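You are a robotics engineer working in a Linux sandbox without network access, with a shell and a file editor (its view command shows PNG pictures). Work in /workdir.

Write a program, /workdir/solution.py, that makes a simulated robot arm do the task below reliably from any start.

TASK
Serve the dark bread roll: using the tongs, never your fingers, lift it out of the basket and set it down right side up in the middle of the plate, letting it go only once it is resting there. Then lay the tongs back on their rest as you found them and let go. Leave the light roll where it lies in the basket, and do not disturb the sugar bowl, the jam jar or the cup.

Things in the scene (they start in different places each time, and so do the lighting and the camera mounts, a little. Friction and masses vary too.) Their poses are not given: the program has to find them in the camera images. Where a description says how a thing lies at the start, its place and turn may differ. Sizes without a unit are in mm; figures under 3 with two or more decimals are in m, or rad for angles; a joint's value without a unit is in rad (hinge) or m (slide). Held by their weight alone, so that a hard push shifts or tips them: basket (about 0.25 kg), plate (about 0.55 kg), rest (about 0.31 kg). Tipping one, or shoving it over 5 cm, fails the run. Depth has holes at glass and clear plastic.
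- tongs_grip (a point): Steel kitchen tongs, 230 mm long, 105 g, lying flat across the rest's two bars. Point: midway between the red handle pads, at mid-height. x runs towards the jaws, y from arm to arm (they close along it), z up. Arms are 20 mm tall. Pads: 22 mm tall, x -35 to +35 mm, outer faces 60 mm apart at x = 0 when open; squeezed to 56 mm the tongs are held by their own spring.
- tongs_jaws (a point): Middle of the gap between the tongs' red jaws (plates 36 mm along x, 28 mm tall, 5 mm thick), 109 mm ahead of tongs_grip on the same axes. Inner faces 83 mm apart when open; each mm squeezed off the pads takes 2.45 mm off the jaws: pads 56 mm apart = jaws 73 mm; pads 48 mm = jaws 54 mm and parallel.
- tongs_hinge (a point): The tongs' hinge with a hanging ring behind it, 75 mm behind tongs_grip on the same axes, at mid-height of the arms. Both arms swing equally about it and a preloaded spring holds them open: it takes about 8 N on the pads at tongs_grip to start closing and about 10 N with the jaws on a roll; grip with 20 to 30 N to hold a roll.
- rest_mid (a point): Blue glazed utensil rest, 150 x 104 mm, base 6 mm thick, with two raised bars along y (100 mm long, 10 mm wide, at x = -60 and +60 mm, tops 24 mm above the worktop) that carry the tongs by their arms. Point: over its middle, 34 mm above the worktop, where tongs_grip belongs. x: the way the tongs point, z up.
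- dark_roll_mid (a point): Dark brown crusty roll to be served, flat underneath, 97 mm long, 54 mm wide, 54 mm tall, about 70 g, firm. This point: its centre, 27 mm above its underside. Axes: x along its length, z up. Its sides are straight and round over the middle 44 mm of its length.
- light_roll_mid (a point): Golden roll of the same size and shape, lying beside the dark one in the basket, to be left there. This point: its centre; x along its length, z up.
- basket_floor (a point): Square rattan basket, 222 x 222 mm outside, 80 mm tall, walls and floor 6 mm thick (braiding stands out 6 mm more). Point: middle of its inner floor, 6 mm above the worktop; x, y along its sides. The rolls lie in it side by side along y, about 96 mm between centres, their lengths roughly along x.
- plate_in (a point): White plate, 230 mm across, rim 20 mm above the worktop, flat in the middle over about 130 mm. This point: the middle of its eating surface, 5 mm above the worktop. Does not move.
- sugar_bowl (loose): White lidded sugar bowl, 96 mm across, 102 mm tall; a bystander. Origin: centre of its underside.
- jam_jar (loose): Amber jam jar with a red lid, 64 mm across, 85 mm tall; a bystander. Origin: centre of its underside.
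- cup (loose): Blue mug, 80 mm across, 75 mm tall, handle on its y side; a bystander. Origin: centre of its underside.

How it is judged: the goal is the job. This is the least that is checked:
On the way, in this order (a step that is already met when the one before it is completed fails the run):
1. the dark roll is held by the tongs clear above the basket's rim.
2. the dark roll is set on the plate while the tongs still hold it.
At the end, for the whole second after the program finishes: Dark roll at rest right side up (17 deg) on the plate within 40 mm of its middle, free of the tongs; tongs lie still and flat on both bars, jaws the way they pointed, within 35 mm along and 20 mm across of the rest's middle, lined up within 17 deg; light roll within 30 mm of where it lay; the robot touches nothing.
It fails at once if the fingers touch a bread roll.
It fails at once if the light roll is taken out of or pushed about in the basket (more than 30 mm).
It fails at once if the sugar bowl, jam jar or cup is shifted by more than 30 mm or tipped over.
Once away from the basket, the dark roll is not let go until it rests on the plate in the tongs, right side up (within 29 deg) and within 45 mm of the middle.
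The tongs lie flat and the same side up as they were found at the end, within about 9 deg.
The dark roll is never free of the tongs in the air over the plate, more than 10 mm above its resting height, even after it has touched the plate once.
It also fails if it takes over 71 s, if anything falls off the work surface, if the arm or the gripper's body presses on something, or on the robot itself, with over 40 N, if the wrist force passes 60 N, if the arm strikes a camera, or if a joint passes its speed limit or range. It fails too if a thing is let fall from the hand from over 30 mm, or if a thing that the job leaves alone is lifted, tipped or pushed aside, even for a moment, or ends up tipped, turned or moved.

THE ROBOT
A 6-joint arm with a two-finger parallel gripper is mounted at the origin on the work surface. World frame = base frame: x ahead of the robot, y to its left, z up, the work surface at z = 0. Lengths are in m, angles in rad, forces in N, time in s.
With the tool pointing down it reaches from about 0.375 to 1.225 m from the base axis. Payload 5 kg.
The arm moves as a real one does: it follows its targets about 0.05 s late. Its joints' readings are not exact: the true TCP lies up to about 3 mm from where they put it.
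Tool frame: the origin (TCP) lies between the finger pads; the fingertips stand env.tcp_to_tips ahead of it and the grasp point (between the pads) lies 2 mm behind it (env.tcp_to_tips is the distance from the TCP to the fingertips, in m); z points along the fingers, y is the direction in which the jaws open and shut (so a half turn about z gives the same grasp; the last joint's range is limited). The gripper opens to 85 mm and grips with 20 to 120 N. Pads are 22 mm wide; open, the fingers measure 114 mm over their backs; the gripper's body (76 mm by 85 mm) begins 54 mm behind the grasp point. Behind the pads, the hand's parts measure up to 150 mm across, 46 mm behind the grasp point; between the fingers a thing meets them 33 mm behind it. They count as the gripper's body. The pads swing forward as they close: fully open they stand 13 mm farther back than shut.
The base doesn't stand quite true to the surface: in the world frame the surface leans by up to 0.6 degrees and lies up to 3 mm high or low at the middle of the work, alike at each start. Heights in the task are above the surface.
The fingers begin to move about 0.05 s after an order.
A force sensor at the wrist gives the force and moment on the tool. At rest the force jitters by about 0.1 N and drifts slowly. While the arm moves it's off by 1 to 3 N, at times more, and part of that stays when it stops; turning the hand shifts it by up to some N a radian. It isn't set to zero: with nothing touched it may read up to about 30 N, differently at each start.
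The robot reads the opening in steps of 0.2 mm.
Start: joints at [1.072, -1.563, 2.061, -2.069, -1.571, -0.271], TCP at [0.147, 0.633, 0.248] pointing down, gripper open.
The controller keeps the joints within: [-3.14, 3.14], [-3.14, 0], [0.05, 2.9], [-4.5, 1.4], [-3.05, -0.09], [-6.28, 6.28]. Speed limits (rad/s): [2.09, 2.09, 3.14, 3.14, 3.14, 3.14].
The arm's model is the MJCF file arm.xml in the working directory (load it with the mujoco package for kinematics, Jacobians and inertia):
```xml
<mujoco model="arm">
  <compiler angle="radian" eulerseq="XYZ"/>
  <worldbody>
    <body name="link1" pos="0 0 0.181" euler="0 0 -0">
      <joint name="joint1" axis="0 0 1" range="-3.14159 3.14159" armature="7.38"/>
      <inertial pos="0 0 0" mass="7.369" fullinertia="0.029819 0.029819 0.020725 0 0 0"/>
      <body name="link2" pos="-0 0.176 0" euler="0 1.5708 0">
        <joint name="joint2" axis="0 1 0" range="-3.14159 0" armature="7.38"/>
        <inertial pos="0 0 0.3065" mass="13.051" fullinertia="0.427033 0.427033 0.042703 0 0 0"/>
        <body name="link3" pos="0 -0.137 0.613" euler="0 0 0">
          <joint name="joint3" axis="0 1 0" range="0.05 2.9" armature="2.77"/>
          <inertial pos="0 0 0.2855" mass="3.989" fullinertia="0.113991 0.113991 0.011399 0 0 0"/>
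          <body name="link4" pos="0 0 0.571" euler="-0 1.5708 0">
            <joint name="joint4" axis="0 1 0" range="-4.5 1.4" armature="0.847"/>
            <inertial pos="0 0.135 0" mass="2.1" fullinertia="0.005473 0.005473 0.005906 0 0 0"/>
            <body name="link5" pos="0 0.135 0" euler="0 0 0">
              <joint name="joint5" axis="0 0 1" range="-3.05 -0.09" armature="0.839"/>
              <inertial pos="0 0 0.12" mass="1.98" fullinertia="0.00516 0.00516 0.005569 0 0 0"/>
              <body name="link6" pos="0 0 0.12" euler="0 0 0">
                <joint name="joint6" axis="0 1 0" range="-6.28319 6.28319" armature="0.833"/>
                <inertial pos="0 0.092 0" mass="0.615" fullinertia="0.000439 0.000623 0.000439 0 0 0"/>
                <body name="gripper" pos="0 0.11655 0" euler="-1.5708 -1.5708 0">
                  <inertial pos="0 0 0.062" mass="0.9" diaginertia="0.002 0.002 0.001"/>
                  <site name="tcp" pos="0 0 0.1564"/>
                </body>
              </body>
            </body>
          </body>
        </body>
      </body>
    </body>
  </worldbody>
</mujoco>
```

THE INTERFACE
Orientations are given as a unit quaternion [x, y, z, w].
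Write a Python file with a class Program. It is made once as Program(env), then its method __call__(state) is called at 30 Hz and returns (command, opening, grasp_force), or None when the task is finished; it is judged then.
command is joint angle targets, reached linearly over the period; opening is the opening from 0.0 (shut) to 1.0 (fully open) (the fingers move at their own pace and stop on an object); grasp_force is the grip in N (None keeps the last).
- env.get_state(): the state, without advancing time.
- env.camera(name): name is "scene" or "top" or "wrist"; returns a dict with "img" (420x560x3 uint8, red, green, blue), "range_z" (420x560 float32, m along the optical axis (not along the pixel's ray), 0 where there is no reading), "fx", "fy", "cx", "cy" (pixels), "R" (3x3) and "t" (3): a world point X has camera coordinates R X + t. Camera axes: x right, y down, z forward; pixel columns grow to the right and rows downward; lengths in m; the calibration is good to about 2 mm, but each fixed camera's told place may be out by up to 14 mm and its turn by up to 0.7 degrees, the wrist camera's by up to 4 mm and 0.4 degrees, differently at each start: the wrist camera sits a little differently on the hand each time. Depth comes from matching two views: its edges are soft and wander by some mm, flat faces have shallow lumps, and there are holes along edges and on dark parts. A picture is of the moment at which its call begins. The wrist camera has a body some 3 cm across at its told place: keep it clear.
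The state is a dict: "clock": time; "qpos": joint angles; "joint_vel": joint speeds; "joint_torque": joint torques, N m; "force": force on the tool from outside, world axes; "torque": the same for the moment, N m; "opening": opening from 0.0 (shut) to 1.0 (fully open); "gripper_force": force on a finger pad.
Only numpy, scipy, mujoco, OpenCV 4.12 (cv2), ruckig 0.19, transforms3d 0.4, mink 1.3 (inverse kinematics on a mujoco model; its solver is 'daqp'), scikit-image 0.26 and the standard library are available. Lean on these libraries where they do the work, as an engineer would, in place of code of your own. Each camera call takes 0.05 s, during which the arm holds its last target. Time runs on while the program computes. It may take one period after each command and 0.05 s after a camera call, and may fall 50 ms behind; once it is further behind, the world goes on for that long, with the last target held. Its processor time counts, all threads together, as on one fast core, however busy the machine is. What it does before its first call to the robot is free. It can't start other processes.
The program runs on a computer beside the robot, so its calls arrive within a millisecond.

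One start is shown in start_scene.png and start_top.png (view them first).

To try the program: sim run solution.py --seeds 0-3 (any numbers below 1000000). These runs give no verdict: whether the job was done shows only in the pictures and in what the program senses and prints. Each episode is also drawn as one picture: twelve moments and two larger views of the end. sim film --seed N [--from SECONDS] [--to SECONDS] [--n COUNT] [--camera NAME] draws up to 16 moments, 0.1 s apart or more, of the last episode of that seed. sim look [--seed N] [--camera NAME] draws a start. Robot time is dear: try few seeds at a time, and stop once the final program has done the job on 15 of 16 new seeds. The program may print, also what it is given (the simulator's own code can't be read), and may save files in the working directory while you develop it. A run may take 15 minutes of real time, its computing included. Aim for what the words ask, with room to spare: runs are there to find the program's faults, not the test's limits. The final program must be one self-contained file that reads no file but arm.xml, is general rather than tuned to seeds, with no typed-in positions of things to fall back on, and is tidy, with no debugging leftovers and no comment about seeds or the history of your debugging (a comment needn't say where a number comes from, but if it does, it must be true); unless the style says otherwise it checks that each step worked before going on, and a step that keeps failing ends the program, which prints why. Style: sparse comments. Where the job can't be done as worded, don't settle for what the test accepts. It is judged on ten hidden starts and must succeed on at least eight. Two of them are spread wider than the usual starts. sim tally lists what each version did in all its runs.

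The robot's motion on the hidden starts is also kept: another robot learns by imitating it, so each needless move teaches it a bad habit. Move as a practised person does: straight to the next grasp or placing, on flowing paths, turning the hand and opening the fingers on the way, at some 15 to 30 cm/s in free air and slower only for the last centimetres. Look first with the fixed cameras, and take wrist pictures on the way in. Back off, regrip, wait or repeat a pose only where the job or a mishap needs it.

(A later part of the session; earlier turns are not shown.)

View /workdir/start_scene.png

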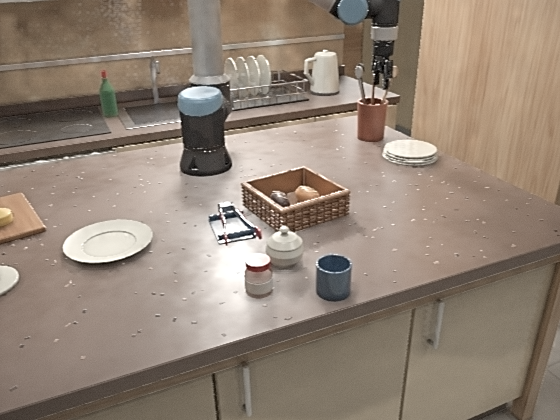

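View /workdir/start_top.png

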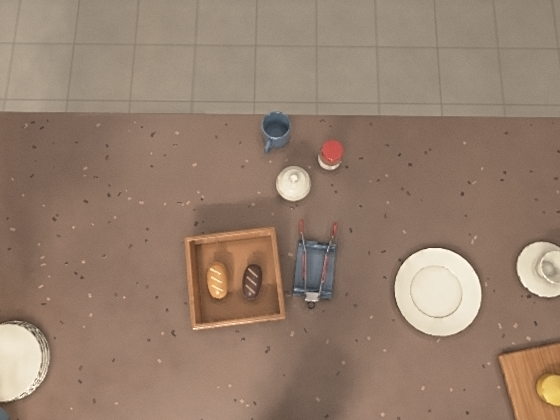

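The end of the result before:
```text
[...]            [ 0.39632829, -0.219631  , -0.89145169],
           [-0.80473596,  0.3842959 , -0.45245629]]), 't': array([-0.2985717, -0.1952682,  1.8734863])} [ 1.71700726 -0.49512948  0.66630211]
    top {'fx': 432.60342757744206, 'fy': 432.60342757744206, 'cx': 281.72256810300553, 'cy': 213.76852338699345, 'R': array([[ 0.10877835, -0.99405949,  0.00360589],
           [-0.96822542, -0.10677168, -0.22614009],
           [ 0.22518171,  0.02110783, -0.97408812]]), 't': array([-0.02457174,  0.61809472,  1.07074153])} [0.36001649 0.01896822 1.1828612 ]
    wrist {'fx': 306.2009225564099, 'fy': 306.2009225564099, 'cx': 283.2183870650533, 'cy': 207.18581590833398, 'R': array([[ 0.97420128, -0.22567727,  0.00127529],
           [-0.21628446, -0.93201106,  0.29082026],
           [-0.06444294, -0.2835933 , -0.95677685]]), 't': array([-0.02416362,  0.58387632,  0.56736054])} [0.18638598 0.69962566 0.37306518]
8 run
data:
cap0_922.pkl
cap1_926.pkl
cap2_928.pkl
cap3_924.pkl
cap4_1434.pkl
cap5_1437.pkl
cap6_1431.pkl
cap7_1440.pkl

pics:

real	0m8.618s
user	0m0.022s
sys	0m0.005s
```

```bash
cd /workdir; cd data; mv cap0_922.pkl s0.pkl; mv cap3_924.pkl s1.pkl; mv cap1_926.pkl s2.pkl; mv cap2_928.pkl s3.pkl; mv cap6_1431.pkl s4.pkl; mv cap4_1434.pkl s5.pkl; mv cap5_1437.pkl s6.pkl; mv cap7_1440.pkl s7.pkl; cd ..
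cat > dev/v.py <<'E'
import pickle,cv2,numpy as np
D=[pickle.load(open(f'data/s{i}.pkl','rb')) for i in range(8)]
ims=[d['top']['img'][60:400,:,::-1] for d in D]
cv2.imwrite('pics/tops.png',np.vstack([np.hstack(ims[:3]),np.hstack(ims[3:6]),np.hstack(ims[6:]+[D[0]['wrist']['img'][80:420,:,::-1]])]))
def cloud(c):
    v,u=np.mgrid[:420,:560]; z=c['range_z']
    P=np.stack([(u-c['cx'])/c['fx']*z,(v-c['cy'])/c['fy']*z,z],-1)
    return (P-c['t'])@c['R']
o=[]
for n in ('top','scene','wrist'):
    c=D[0][n];P=cloud(c);h=cv2.applyColorMap(np.clip((P[...,2]+.02)/.14*255,0,255).astype('uint8'),cv2.COLORMAP_TURBO);h[c['range_z']==0]=0
    o.append(np.vstack([c['img'][...,::-1],h]))
cv2.imwrite('pics/d.png',np.hstack(o))
c=D[0]['top'];cv2.imwrite('pics/z.png',np.hstack([cv2.resize(o[0][y+200:y+340,170:360],None,fx=5,fy=5,interpolation=cv2.INTER_CUBIC) for y in (0,420)]))
E
python dev/v.py
```

View /workdir/pics/tops.png

View /workdir/pics/d.png

View /workdir/pics/z.png

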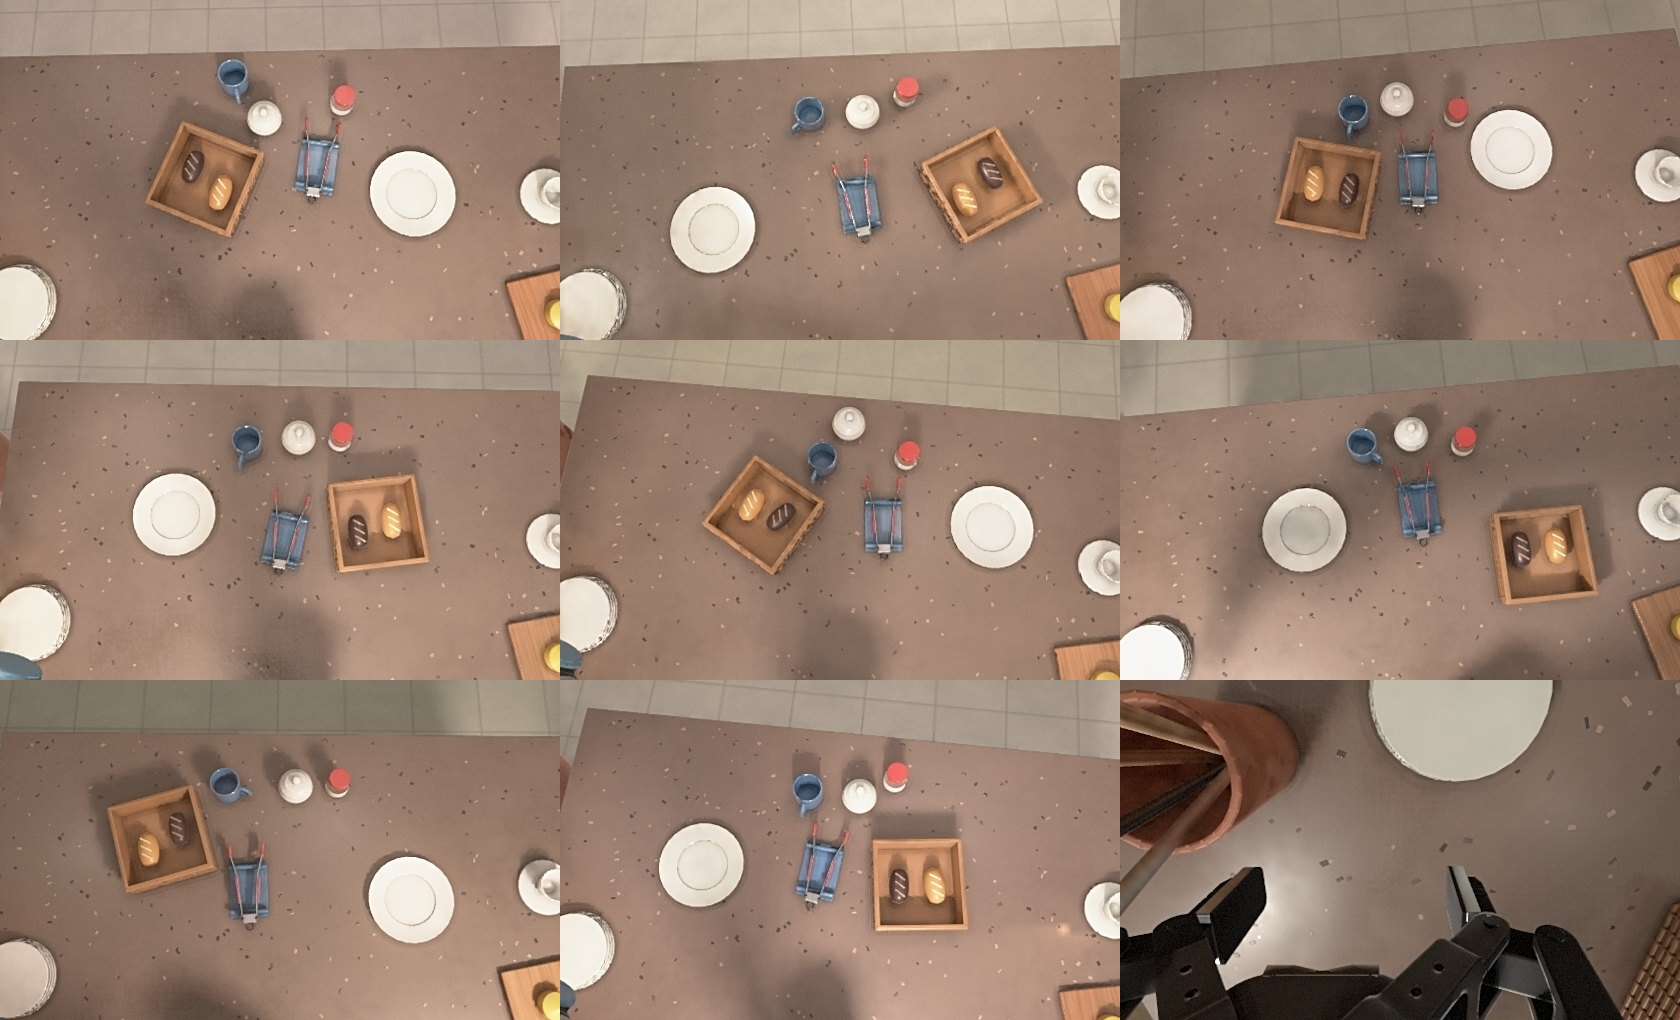

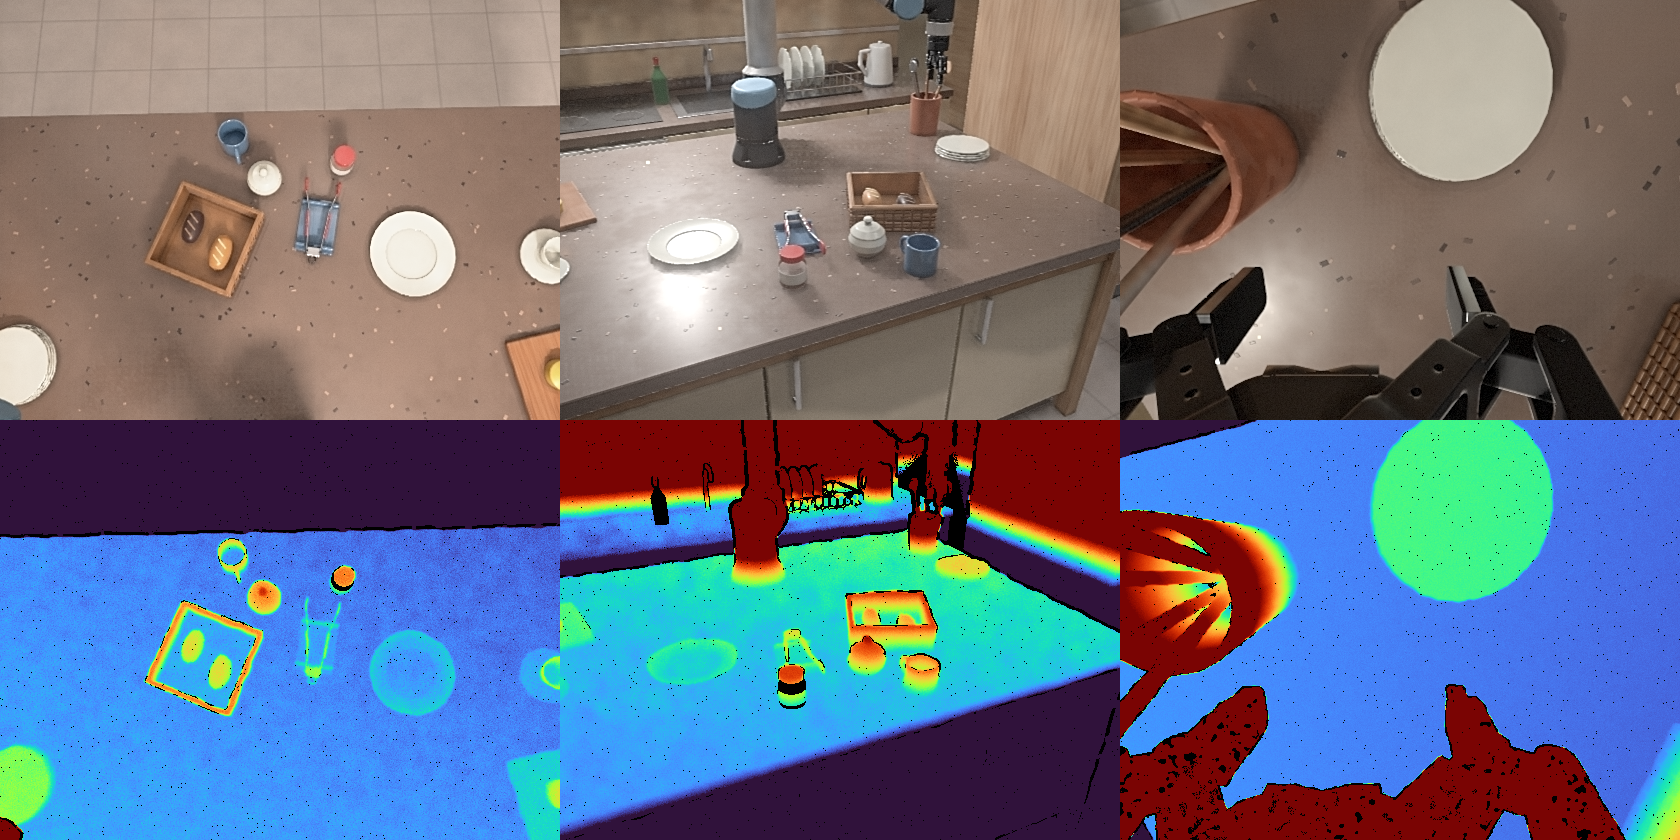

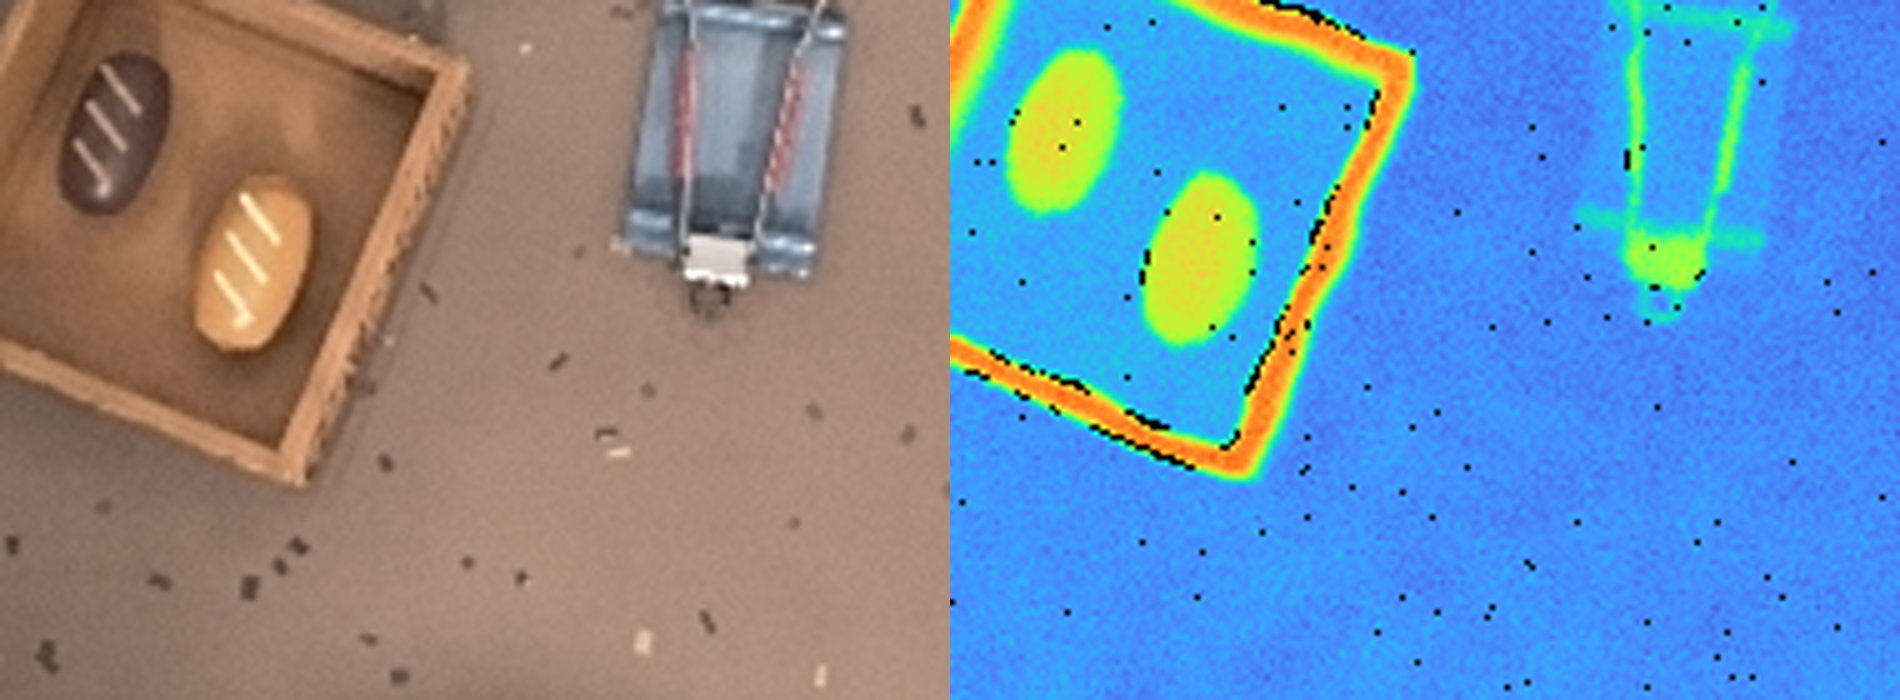

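```bash
cd /workdir; cat > dev/p1.py <<'E'
import cv2
import mink
import mujoco
import numpy as np
import ruckig
from scipy.optimize import least_squares
from scipy.spatial.transform import Rotation

cv2.setNumThreads(1)

DT = 1 / 30
UP = np.array([0.0, 0.0, 1.0])
CELL = 0.004
MAP_ORIGIN = np.array([0.2, -0.75])
MAP_SHAPE = (250, 375)


class Failure(Exception):
    pass


def wrap(angle, period=2 * np.pi):
    return (angle + period / 2) % period - period / 2


def turn(yaw, pitch=0.0):
    return Rotation.from_euler("ZY", [yaw, pitch]).as_matrix()


def local_xy(points, centre, yaw):
    c, s = np.cos(yaw), np.sin(yaw)
    return (points[..., :2] - centre[:2]) @ np.array([[c, -s], [s, c]])


class View:
    """A picture as coloured world points, with heights above the worktop."""

    def __init__(self, shot, step=1):
        self.shot = shot
        depth = shot["range_z"][::step, ::step]
        v, u = np.nonzero(depth > 0)
        z = depth[v, u]
        self.bgr = None
        self.rgb = shot["img"][::step, ::step][v, u].astype(np.float32)
        x, y = (u * step - shot["cx"]) / shot["fx"], (v * step - shot["cy"]) / shot["fy"]
        self.points = (np.stack([x * z, y * z, z], 1) - shot["t"]) @ shot["R"]
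        self.plane = self.fit_worktop()
        self.height = self.points[:, 2] - self.worktop(self.points)

    def fit_worktop(self):
        p = self.points[::max(1, len(self.points) // 5000)]
        p = p[np.abs(p[:, 2]) < 0.04]
        if len(p) < 200:
            raise Failure("the worktop is not in view")
        design = np.c_[p[:, :2], np.ones(len(p))]
        plane = np.array([0, 0, np.percentile(p[:, 2], 35)])
        for band in (0.015, 0.008, 0.005, 0.003, 0.003):
            near = np.abs(p[:, 2] - design @ plane) < band
            plane = np.linalg.lstsq(design[near], p[near, 2], rcond=None)[0]
        return plane

    def worktop(self, points):
        return points[..., :2] @ self.plane[:2] + self.plane[2]


def rasterise(points, values):
    """Mean of the values per map cell, with empty cells filled from their neighbours."""
    i, j = np.round((points[:, :2] - MAP_ORIGIN) / CELL).astype(int).T
    inside = (i >= 0) & (i < MAP_SHAPE[0]) & (j >= 0) & (j < MAP_SHAPE[1])
    cells = np.ravel_multi_index((i[inside], j[inside]), MAP_SHAPE)
    total, count = (
        cv2.GaussianBlur(np.bincount(cells, w, np.prod(MAP_SHAPE)).reshape(MAP_SHAPE), (3, 3), 0.6)
        for w in (values[inside].astype(float), np.ones(len(cells))))
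    return (total / np.maximum(count, 1e-6)).astype(np.float32)


def best_match(image, shape, reach, yaws):
    """Centre, yaw and correlation of the best fit of shape(x, y) to a map."""
    n = int(reach / CELL)
    grid = np.moveaxis(np.mgrid[-n:n + 1, -n:n + 1], 0, -1) * CELL
    best = (None, 0.0, -np.inf)
    for yaw in yaws:
        template = shape(*np.moveaxis(local_xy(grid, np.zeros(2), yaw), -1, 0)).astype(np.float32)
        cost = cv2.matchTemplate(image, template, cv2.TM_SQDIFF) / np.sum(template ** 2)
        low, _, (j, i), _ = cv2.minMaxLoc(cost)
        if 1 - low > best[2]:
            best = (MAP_ORIGIN + CELL * np.array([i + n, j + n]), yaw, 1 - low)
    return best


def is_red(rgb):
    r, g, b = np.moveaxis(rgb, -1, 0)
    return (r > 1.55 * g) & (r > 1.5 * b) & (g - b < 0.2 * (r - b) + 4) & (r > 50)


def is_blue(rgb):
    return rgb[..., 2] > 1.06 * rgb[..., 0] + 3


def find_plate(view):
    def profile(x, y):
        r = np.hypot(x, y)
        return np.interp(r, [0.065, 0.11, 0.115, 0.119], [0.005, 0.02, 0.02, 0.0])

    heights = rasterise(view.points, np.clip(view.height, -0.01, 0.035))
    centre, _, score = best_match(heights, profile, 0.12, [0.0])
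    print('plate',score)
    if score < 0.5:
        raise Failure("the plate was not found")
    return centre


def find_basket(view):
    def rim(x, y):
        return np.abs(np.maximum(np.abs(x), np.abs(y)) - 0.109) < 0.008

    high = (view.height > 0.066) & (view.height < 0.095)
    rims = rasterise(view.points, high)
    centre, yaw, score = best_match(rims, rim, 0.16, np.radians(np.arange(0, 90, 6)))
    print('basket',score)
    if score < 0.15:
        raise Failure("the basket was not found")
    points = view.points[high]
    points = points[np.abs(local_xy(points, centre, yaw)).max(1) < 0.13]
    fit = least_squares(lambda p: np.abs(local_xy(points, p, p[2])).max(1) - 0.109,
                        [*centre, yaw], loss="cauchy", f_scale=0.005)
    return fit.x


def fit_roll(points):
    """Centre and yaw of a roll from the points on its upper side."""
    cells = np.unique(np.round(points[:, :2] / 0.002), axis=0) * 0.002
    centre = cells.mean(0)
    axis = np.linalg.eigh(np.cov(cells.T))[1][:, 1]
    return np.array([*centre, np.arctan2(axis[1], axis[0])])


def find_rolls(view, basket):
    """The dark and the light roll, each as x, y, yaw."""
    inside = np.abs(local_xy(view.points, basket, basket[2])).max(1) < 0.097
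    crust = inside & (view.height > 0.038) & (view.height < 0.068)
    _, labels, stats, _ = cv2.connectedComponentsWithStats(cv2.morphologyEx(
        (rasterise(view.points[inside], crust[inside]) > 0.5).astype(np.uint8), cv2.MORPH_OPEN, np.ones((5, 5))))
    blobs = [k for k in 1 + np.argsort(-stats[1:, cv2.CC_STAT_AREA])[:2] if stats[k, cv2.CC_STAT_AREA] > 90]
    if len(blobs) < 2:
        raise Failure("two rolls were not found in the basket")
    points, rgb = view.points[crust], view.rgb[crust]
    cells = tuple(np.round((points[:, :2] - MAP_ORIGIN) / CELL).astype(int).T)
    members = [cv2.dilate((labels == k).astype(np.uint8), np.ones((3, 3)))[cells] > 0 for k in blobs]
    members.sort(key=lambda m: np.median(rgb[m].sum(1)))
    return [fit_roll(points[m]) for m in members]


def find_rest(view):
    """The rest's x, y and the yaw at which the tongs on it point."""
    blue = rasterise(view.points, is_blue(view.rgb) & (np.abs(view.height) < 0.035))
    centre, yaw, score = best_match(blue, lambda x, y: (np.abs(x) < 0.075) & (np.abs(y) < 0.052),
                                    0.092, np.radians(np.arange(0, 180, 10)))
    print('rest',score)
    if score < 0.25:
        raise Failure("the rest was not found")
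    patch = MAP_ORIGIN + CELL * np.argwhere(blue > 0.5)
    patch = patch[(np.abs(local_xy(patch, centre, yaw)) < [0.09, 0.07]).all(1)]
    centre, size, angle = cv2.minAreaRect(patch.astype(np.float32))
    yaw = np.radians(angle + 90 * (size[1] > size[0]))
    x, y = local_xy(view.points[(view.height > 0.027) & (view.height < 0.055)], np.array(centre), yaw).T
    hinge = (np.abs(y) < 0.014) & (np.abs(np.abs(x) - 0.075) < 0.035)
    print('hinge',np.sum(hinge&(x>0)),np.sum(hinge&(x<0)))
    if hinge.sum() < 5:
        raise Failure("the tongs are not on their rest")
    return np.array([*centre, wrap(yaw + np.pi * (np.median(x[hinge]) > 0))])
E
cat > dev/t1.py <<'E'
import sys,pickle,time; sys.path.insert(0,'dev')
from p1 import *
np.set_printoptions(precision=4,suppress=True)
ims=[]
for i in range(8):
    c=pickle.load(open(f'data/s{i}.pkl','rb'))['top']; t=time.time()
    v=View(c);pl=find_plate(v);b=find_basket(v);d,l=find_rolls(v,b);r=find_rest(v)
    print(i,round(time.time()-t,2),v.plane,pl,b,d,l,r, local_xy(d,b,b[2]),local_xy(l,b,b[2]),np.degrees(wrap(d[2]-b[2],np.pi/2)))
    im=cv2.resize(c['img'][...,::-1],None,fx=2,fy=2)
    def px(p,h):
        q=c['R']@np.r_[p[:2],v.worktop(p)+h]+c['t'];return (int(2*(q[0]/q[2]*c['fx']+c['cx'])+1),int(2*(q[1]/q[2]*c['fy']+c['cy'])+1))
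    cv2.circle(im,px(pl,.005),4,(0,0,255))
    for o,h,L,col in((b,.08,.11,(255,0,0)),(d,.05,.05,(0,255,0)),(r,.03,.11,(0,255,255))):
        cv2.arrowedLine(im,px(o,h),px(o[:2]+L*np.array([np.cos(o[2]),np.sin(o[2])]),h),col,1)
    ims.append(im[250:650,200:960])
cv2.imwrite('pics/o.png',np.vstack([np.hstack(ims[k:k+2]) for k in (0,2,4,6)]))
m=mujoco.MjModel.from_xml_path('arm.xml');dd=mujoco.MjData(m);D=pickle.load(open('data/s0.pkl','rb'));dd.qpos[:]=D['state']['qpos'];mujoco.mj_forward(m,dd)
R=dd.site_xmat[0].reshape(3,3);c=D['wrist'];print(R,R.T@(-c['R'].T@c['t']-dd.site_xpos[0]),R.T@c['R'].T)
E
python dev/t1.py
```

View /workdir/pics/o.png

```text
plate 0.9224190339446068
basket 0.6383664309978485
rest 0.7081129848957062
hinge 116 0
0 0.1 [-0.0096  0.0055  0.0093] [ 0.524 -0.33 ] [0.5694 0.2193 1.157 ] [0.6044 0.2565 2.8145] [0.5334 0.1842 2.8202] [ 0.6035 -0.0763 -0.1974] [ 0.0482 -0.0171] [-0.0466  0.0188] 4.966002929117032
plate 0.9199037179350853
basket 0.7307167649269104
rest 0.7211688458919525
hinge 1 111
1 0.08 [-0.0102  0.0139 -0.0011] [0.432 0.406] [ 0.5223 -0.3166  0.4274] [ 0.5508 -0.3533 -2.7777] [ 0.4805 -0.2793 -2.7379] [0.4853 0.0035 0.1049] [ 0.0107 -0.0452] [-0.0226  0.0512] -3.636207811432135
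plate 0.9032972082495689
basket 0.6229740679264069
rest 0.7385245263576508
hinge 90 0
2 0.08 [-0.0025  0.006   0.0106] [ 0.628 -0.29 ] [0.5615 0.2241 1.296 ] [0.5534 0.176  2.8579] [0.581  0.2666 2.9981] [ 0.5751 -0.0138 -0.0624] [-0.0486 -0.0052] [ 0.0461 -0.0072] -0.5087280142892167
plate 0.9387281760573387
basket 0.6091338694095612
rest 0.7123801112174988
hinge 97 0
3 0.08 [-0.0094 -0.0043  0.0081] [0.552 0.342] [ 0.5335 -0.2095  0.1468] [ 0.5114 -0.1649 -2.9939] [ 0.5432 -0.2534 -3.0261] [ 0.4896  0.029  -0.2187] [-0.0154  0.0473] [ 0.0032 -0.0448] 0.04572357736861649
plate 0.9197202697396278
basket 0.6957045793533325
rest 0.5768154859542847
hinge 0 99
4 0.08 [-0.011   0.0048 -0.0072] [ 0.576 -0.386] [0.5497 0.2438 1.0365] [0.5457 0.2011 2.3966] [0.5748 0.2848 2.72  ] [ 0.5531 -0.0794  0.0713] [-0.0388 -0.0183] [ 0.0481 -0.0008] -12.07171897021547
plate 0.9418619126081467
basket 0.6925504505634308
rest 0.8105861991643906
hinge 107 0
5 0.08 [-0.0081  0.0038 -0.0051] [0.56  0.302] [ 0.4183 -0.3232 -0.0103] [ 0.4377 -0.273  -3.1075] [ 0.436  -0.3663  3.1189] [ 0.58 -0.02  0.  ] [0.0188 0.0503] [ 0.0181 -0.043 ] 2.541830970895287
plate 0.9334290251135826
basket 0.7157219648361206
rest 0.6005825102329254
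hinge 0 123
6 0.08 [-0.0049 -0.0053  0.005 ] [ 0.464 -0.334] [0.6109 0.3367 0.2999] [ 0.6413  0.2994 -2.9924] [ 0.5821  0.3742 -3.0086] [0.4818 0.1031 0.0526] [ 0.018  -0.0447] [-0.0164  0.0443] -8.634734684659445
plate 0.9189401268959045
basket 0.666254311800003
rest 0.7964634001255035
hinge 118 1
7 0.08 [ 0.0013  0.0027 -0.0032] [0.508 0.418] [ 0.5095 -0.1658  0.1232] [ 0.5012 -0.1196 -3.0646] [ 0.5125 -0.2135 -2.9125] [ 0.5241  0.0941 -0.1149] [-0.0026  0.0468] [-0.0029 -0.0477] -2.6446568679197124
[[ 0.2258  0.9742  0.    ]
 [ 0.9742 -0.2258  0.0001]
 [ 0.0001  0.     -1.    ]] [ 0.0736  0.0236 -0.1247] [[ 0.0001 -0.9568 -0.2909]
 [ 1.     -0.0002  0.0012]
 [-0.0012 -0.2909  0.9568]]
```

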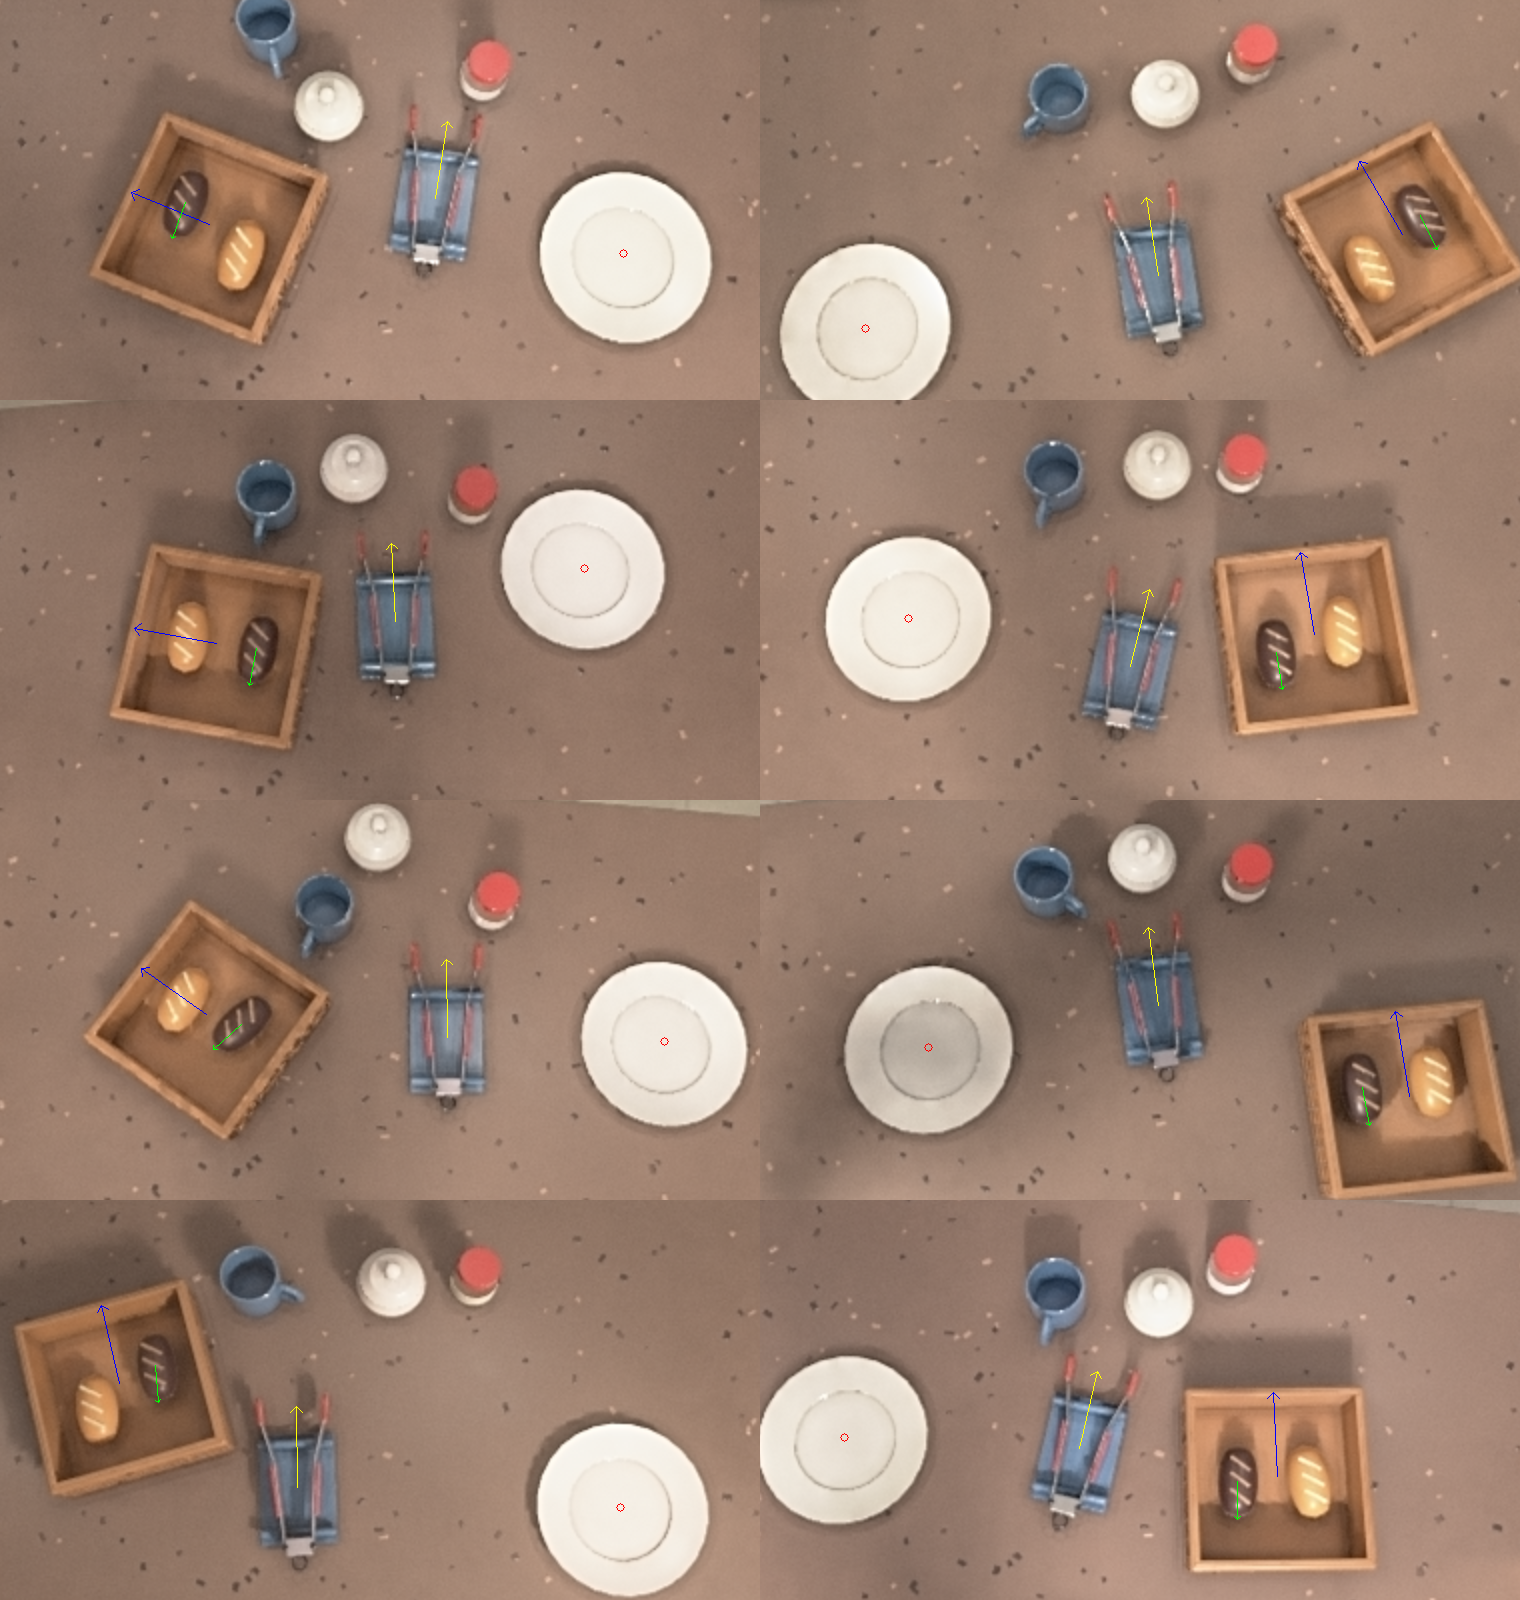

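```bash
cd /workdir; cat > dev/p2.py <<'E'


GRIP_TO_JAWS = 0.109
HAND_LEAN = np.radians(25)
TCP_IN_TONGS = np.array([-GRIP_TO_JAWS, 0, 0]) + 0.004 * np.array([np.sin(HAND_LEAN), 0, -np.cos(HAND_LEAN)])
TOOL_IN_TONGS = turn(0, -HAND_LEAN) @ np.diag([1.0, -1.0, -1.0])


class Arm:
    """Kinematics for poses (x, y, z, yaw, pitch) of the jaws of tongs that sit in the hand as planned."""

    def __init__(self, qpos):
        self.model = mujoco.MjModel.from_xml_path("arm.xml")
        self.config = mink.Configuration(self.model, np.array(qpos))
        self.task = mink.FrameTask("tcp", "site", position_cost=1.0, orientation_cost=0.3)
        self.limits = [mink.ConfigurationLimit(self.model)]
        self.probe = mink.Configuration(self.model)

    def frame(self, qpos):
        self.probe.update(np.array(qpos))
        tool = self.probe.get_transform_frame_to_world("tcp", "site")
        axes = tool.rotation().as_matrix() @ TOOL_IN_TONGS.T
        return tool.translation() - axes @ TCP_IN_TONGS, axes

    def pose(self, qpos):
        jaws, axes = self.frame(qpos)
        return np.r_[jaws, Rotation.from_matrix(axes).as_euler("ZYX")[:2]]

    def joints(self, pose):
        axes = turn(*pose[3:])
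        self.task.set_target(mink.SE3.from_rotation_and_translation(
            mink.SO3.from_matrix(axes @ TOOL_IN_TONGS), pose[:3] + axes @ TCP_IN_TONGS))
        for _ in range(3):
            velocity = mink.solve_ik(self.config, [self.task], DT, "daqp", damping=1e-6, limits=self.limits)
            self.config.integrate_inplace(velocity, DT)
        if np.linalg.norm(self.task.compute_error(self.config)) > 0.005:
            raise Failure("a pose is out of reach")
        return self.config.q


class Stroke:
    """A jerk-limited change of pose. Strokes that overlap in time add up to one flowing path."""

    def __init__(self, change, speed, accel=0.6):
        self.change = np.array(change, float)
        self.length = max(np.linalg.norm(self.change * [1, 1, 1, 0.2, 0.2]), 1e-5)
        request = ruckig.InputParameter(1)
        request.target_position = [self.length]
        request.max_velocity, request.max_acceleration, request.max_jerk = [speed], [accel], [4.0]
        self.profile = ruckig.Trajectory(1)
        ruckig.Ruckig(1).calculate(request, self.profile)
        self.duration = self.profile.duration
        self.time = 0.0

    def travelled(self):
        return self.profile.at_time(float(np.clip(self.time, 0, self.duration)))[0][0]

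    def left(self):
        return self.length - self.travelled()

    def offset(self):
        return self.change * self.travelled() / self.length
E
cat > dev/p3.py <<'E'
import pickle,os
class Program:
    def __init__(s,env):
        s.env=env; s.g=s.run(); s.strokes=[]; s.base=None; s.open=1.0
    def __call__(s,st):
        s.st=st
        if s.base is None: s.arm=Arm(st['qpos']); s.base=s.arm.pose(st['qpos']); s.goal=s.base.copy()
        try: next(s.g)
        except StopIteration: return None
        for k in s.strokes:k.time+=DT
        return s.arm.joints(s.base+sum(k.offset() for k in s.strokes)),s.open,20
    def go(s,p,v=.28):
        k=Stroke(p-s.goal,v);s.goal=np.array(p);s.strokes.append(k)
        while k.time<k.duration+.2: yield
    def run(s):
        top=s.env.camera('top');v=View(top);r=find_rest(v);L={'top':top,'rest':r,'w':[]}
        for h in (.17,.13,.10):
            yield from s.go(np.r_[r[:2]+.109*np.array([np.cos(r[2]),np.sin(r[2])]),h+.034,r[2],0])
            L['w'].append((s.env.camera('wrist'),s.st))
        pickle.dump(L,open(f'data/hover_{r[0]:.2f}_{r[1]:.2f}.pkl','wb'))
E
cat dev/p1.py dev/p2.py dev/p3.py > dev/hover.py; sim run dev/hover.py --seeds 0,2,5 || sim run dev/hover.py --seeds 0-2; ls data pics
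cat > dev/v2.py <<'E'
import pickle,cv2,glob,sys,numpy as np; sys.path.insert(0,'dev')
from p1 import *
rows=[]
for f in sorted(glob.glob('data/hover*')):
    L=pickle.load(open(f,'rb')); rows.append(np.hstack([w['img'][...,::-1] for w,_ in L['w']]))
    for w,_ in L['w']: print(View(w,2).plane)
o=[]
for w,_ in L['w']:
    v,u=np.mgrid[:420,:560]; z=w['range_z'];P=(np.stack([(u-w['cx'])/w['fx']*z,(v-w['cy'])/w['fy']*z,z],-1)-w['t'])@w['R']
    h=cv2.applyColorMap(np.clip((P[...,2]+.01)/.07*255,0,255).astype('uint8'),cv2.COLORMAP_TURBO);h[z==0]=0;h[is_red(w['img'].astype(float))]=255;o.append(h)
cv2.imwrite('pics/o.png',np.vstack(rows+[np.hstack(o)]))
E
python dev/v2.py
```

View /workdir/pics/o.png

```text
seed 0: ran (7.8 s)
  peaks (forces smoothed over 0.04 s; joint_speed as a share of its limit): {'wrist_N': 0.89, 'joint_speed': 0.28}
  printed:
    rest 0.7100137770175934
    hinge 107 0
seed 2: ran (7.47 s)
  peaks (forces smoothed over 0.04 s; joint_speed as a share of its limit): {'wrist_N': 0.89, 'joint_speed': 0.28}
  printed:
    rest 0.7414295971393585
    hinge 97 0
seed 5: ran (7.47 s)
  peaks (forces smoothed over 0.04 s; joint_speed as a share of its limit): {'wrist_N': 0.89, 'joint_speed': 0.28}
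  printed:
    rest 0.8132978081703186
    hinge 104 0
seed 0 drawn, picture: /workdir/pics/film_11_0.png
seed 2 drawn, picture: /workdir/pics/film_11_2.png
seed 5 drawn, picture: /workdir/pics/film_11_5.png
3 run
data:
hover_0.57_-0.01.pkl
hover_0.58_-0.02.pkl
hover_0.60_-0.08.pkl
s0.pkl
s1.pkl
s2.pkl
s3.pkl
s4.pkl
s5.pkl
s6.pkl
s7.pkl

pics:
d.png
film_11_0.png
film_11_2.png
film_11_5.png
o.png
tops.png
z.png
[-0.00784632  0.0022829  -0.00143454]
[-0.0078365   0.00223346 -0.00142533]
[-0.00787998  0.00221031 -0.00137464]
[-0.00752828  0.00478174  0.00081333]
[-0.00753447  0.00468082  0.00067932]
[-0.00766553  0.00473706  0.00070866]
[-0.01125767  0.00780118  0.00334659]
[-0.01065332  0.00807052  0.00292779]
[-0.00993822  0.0082156   0.00240226]
```

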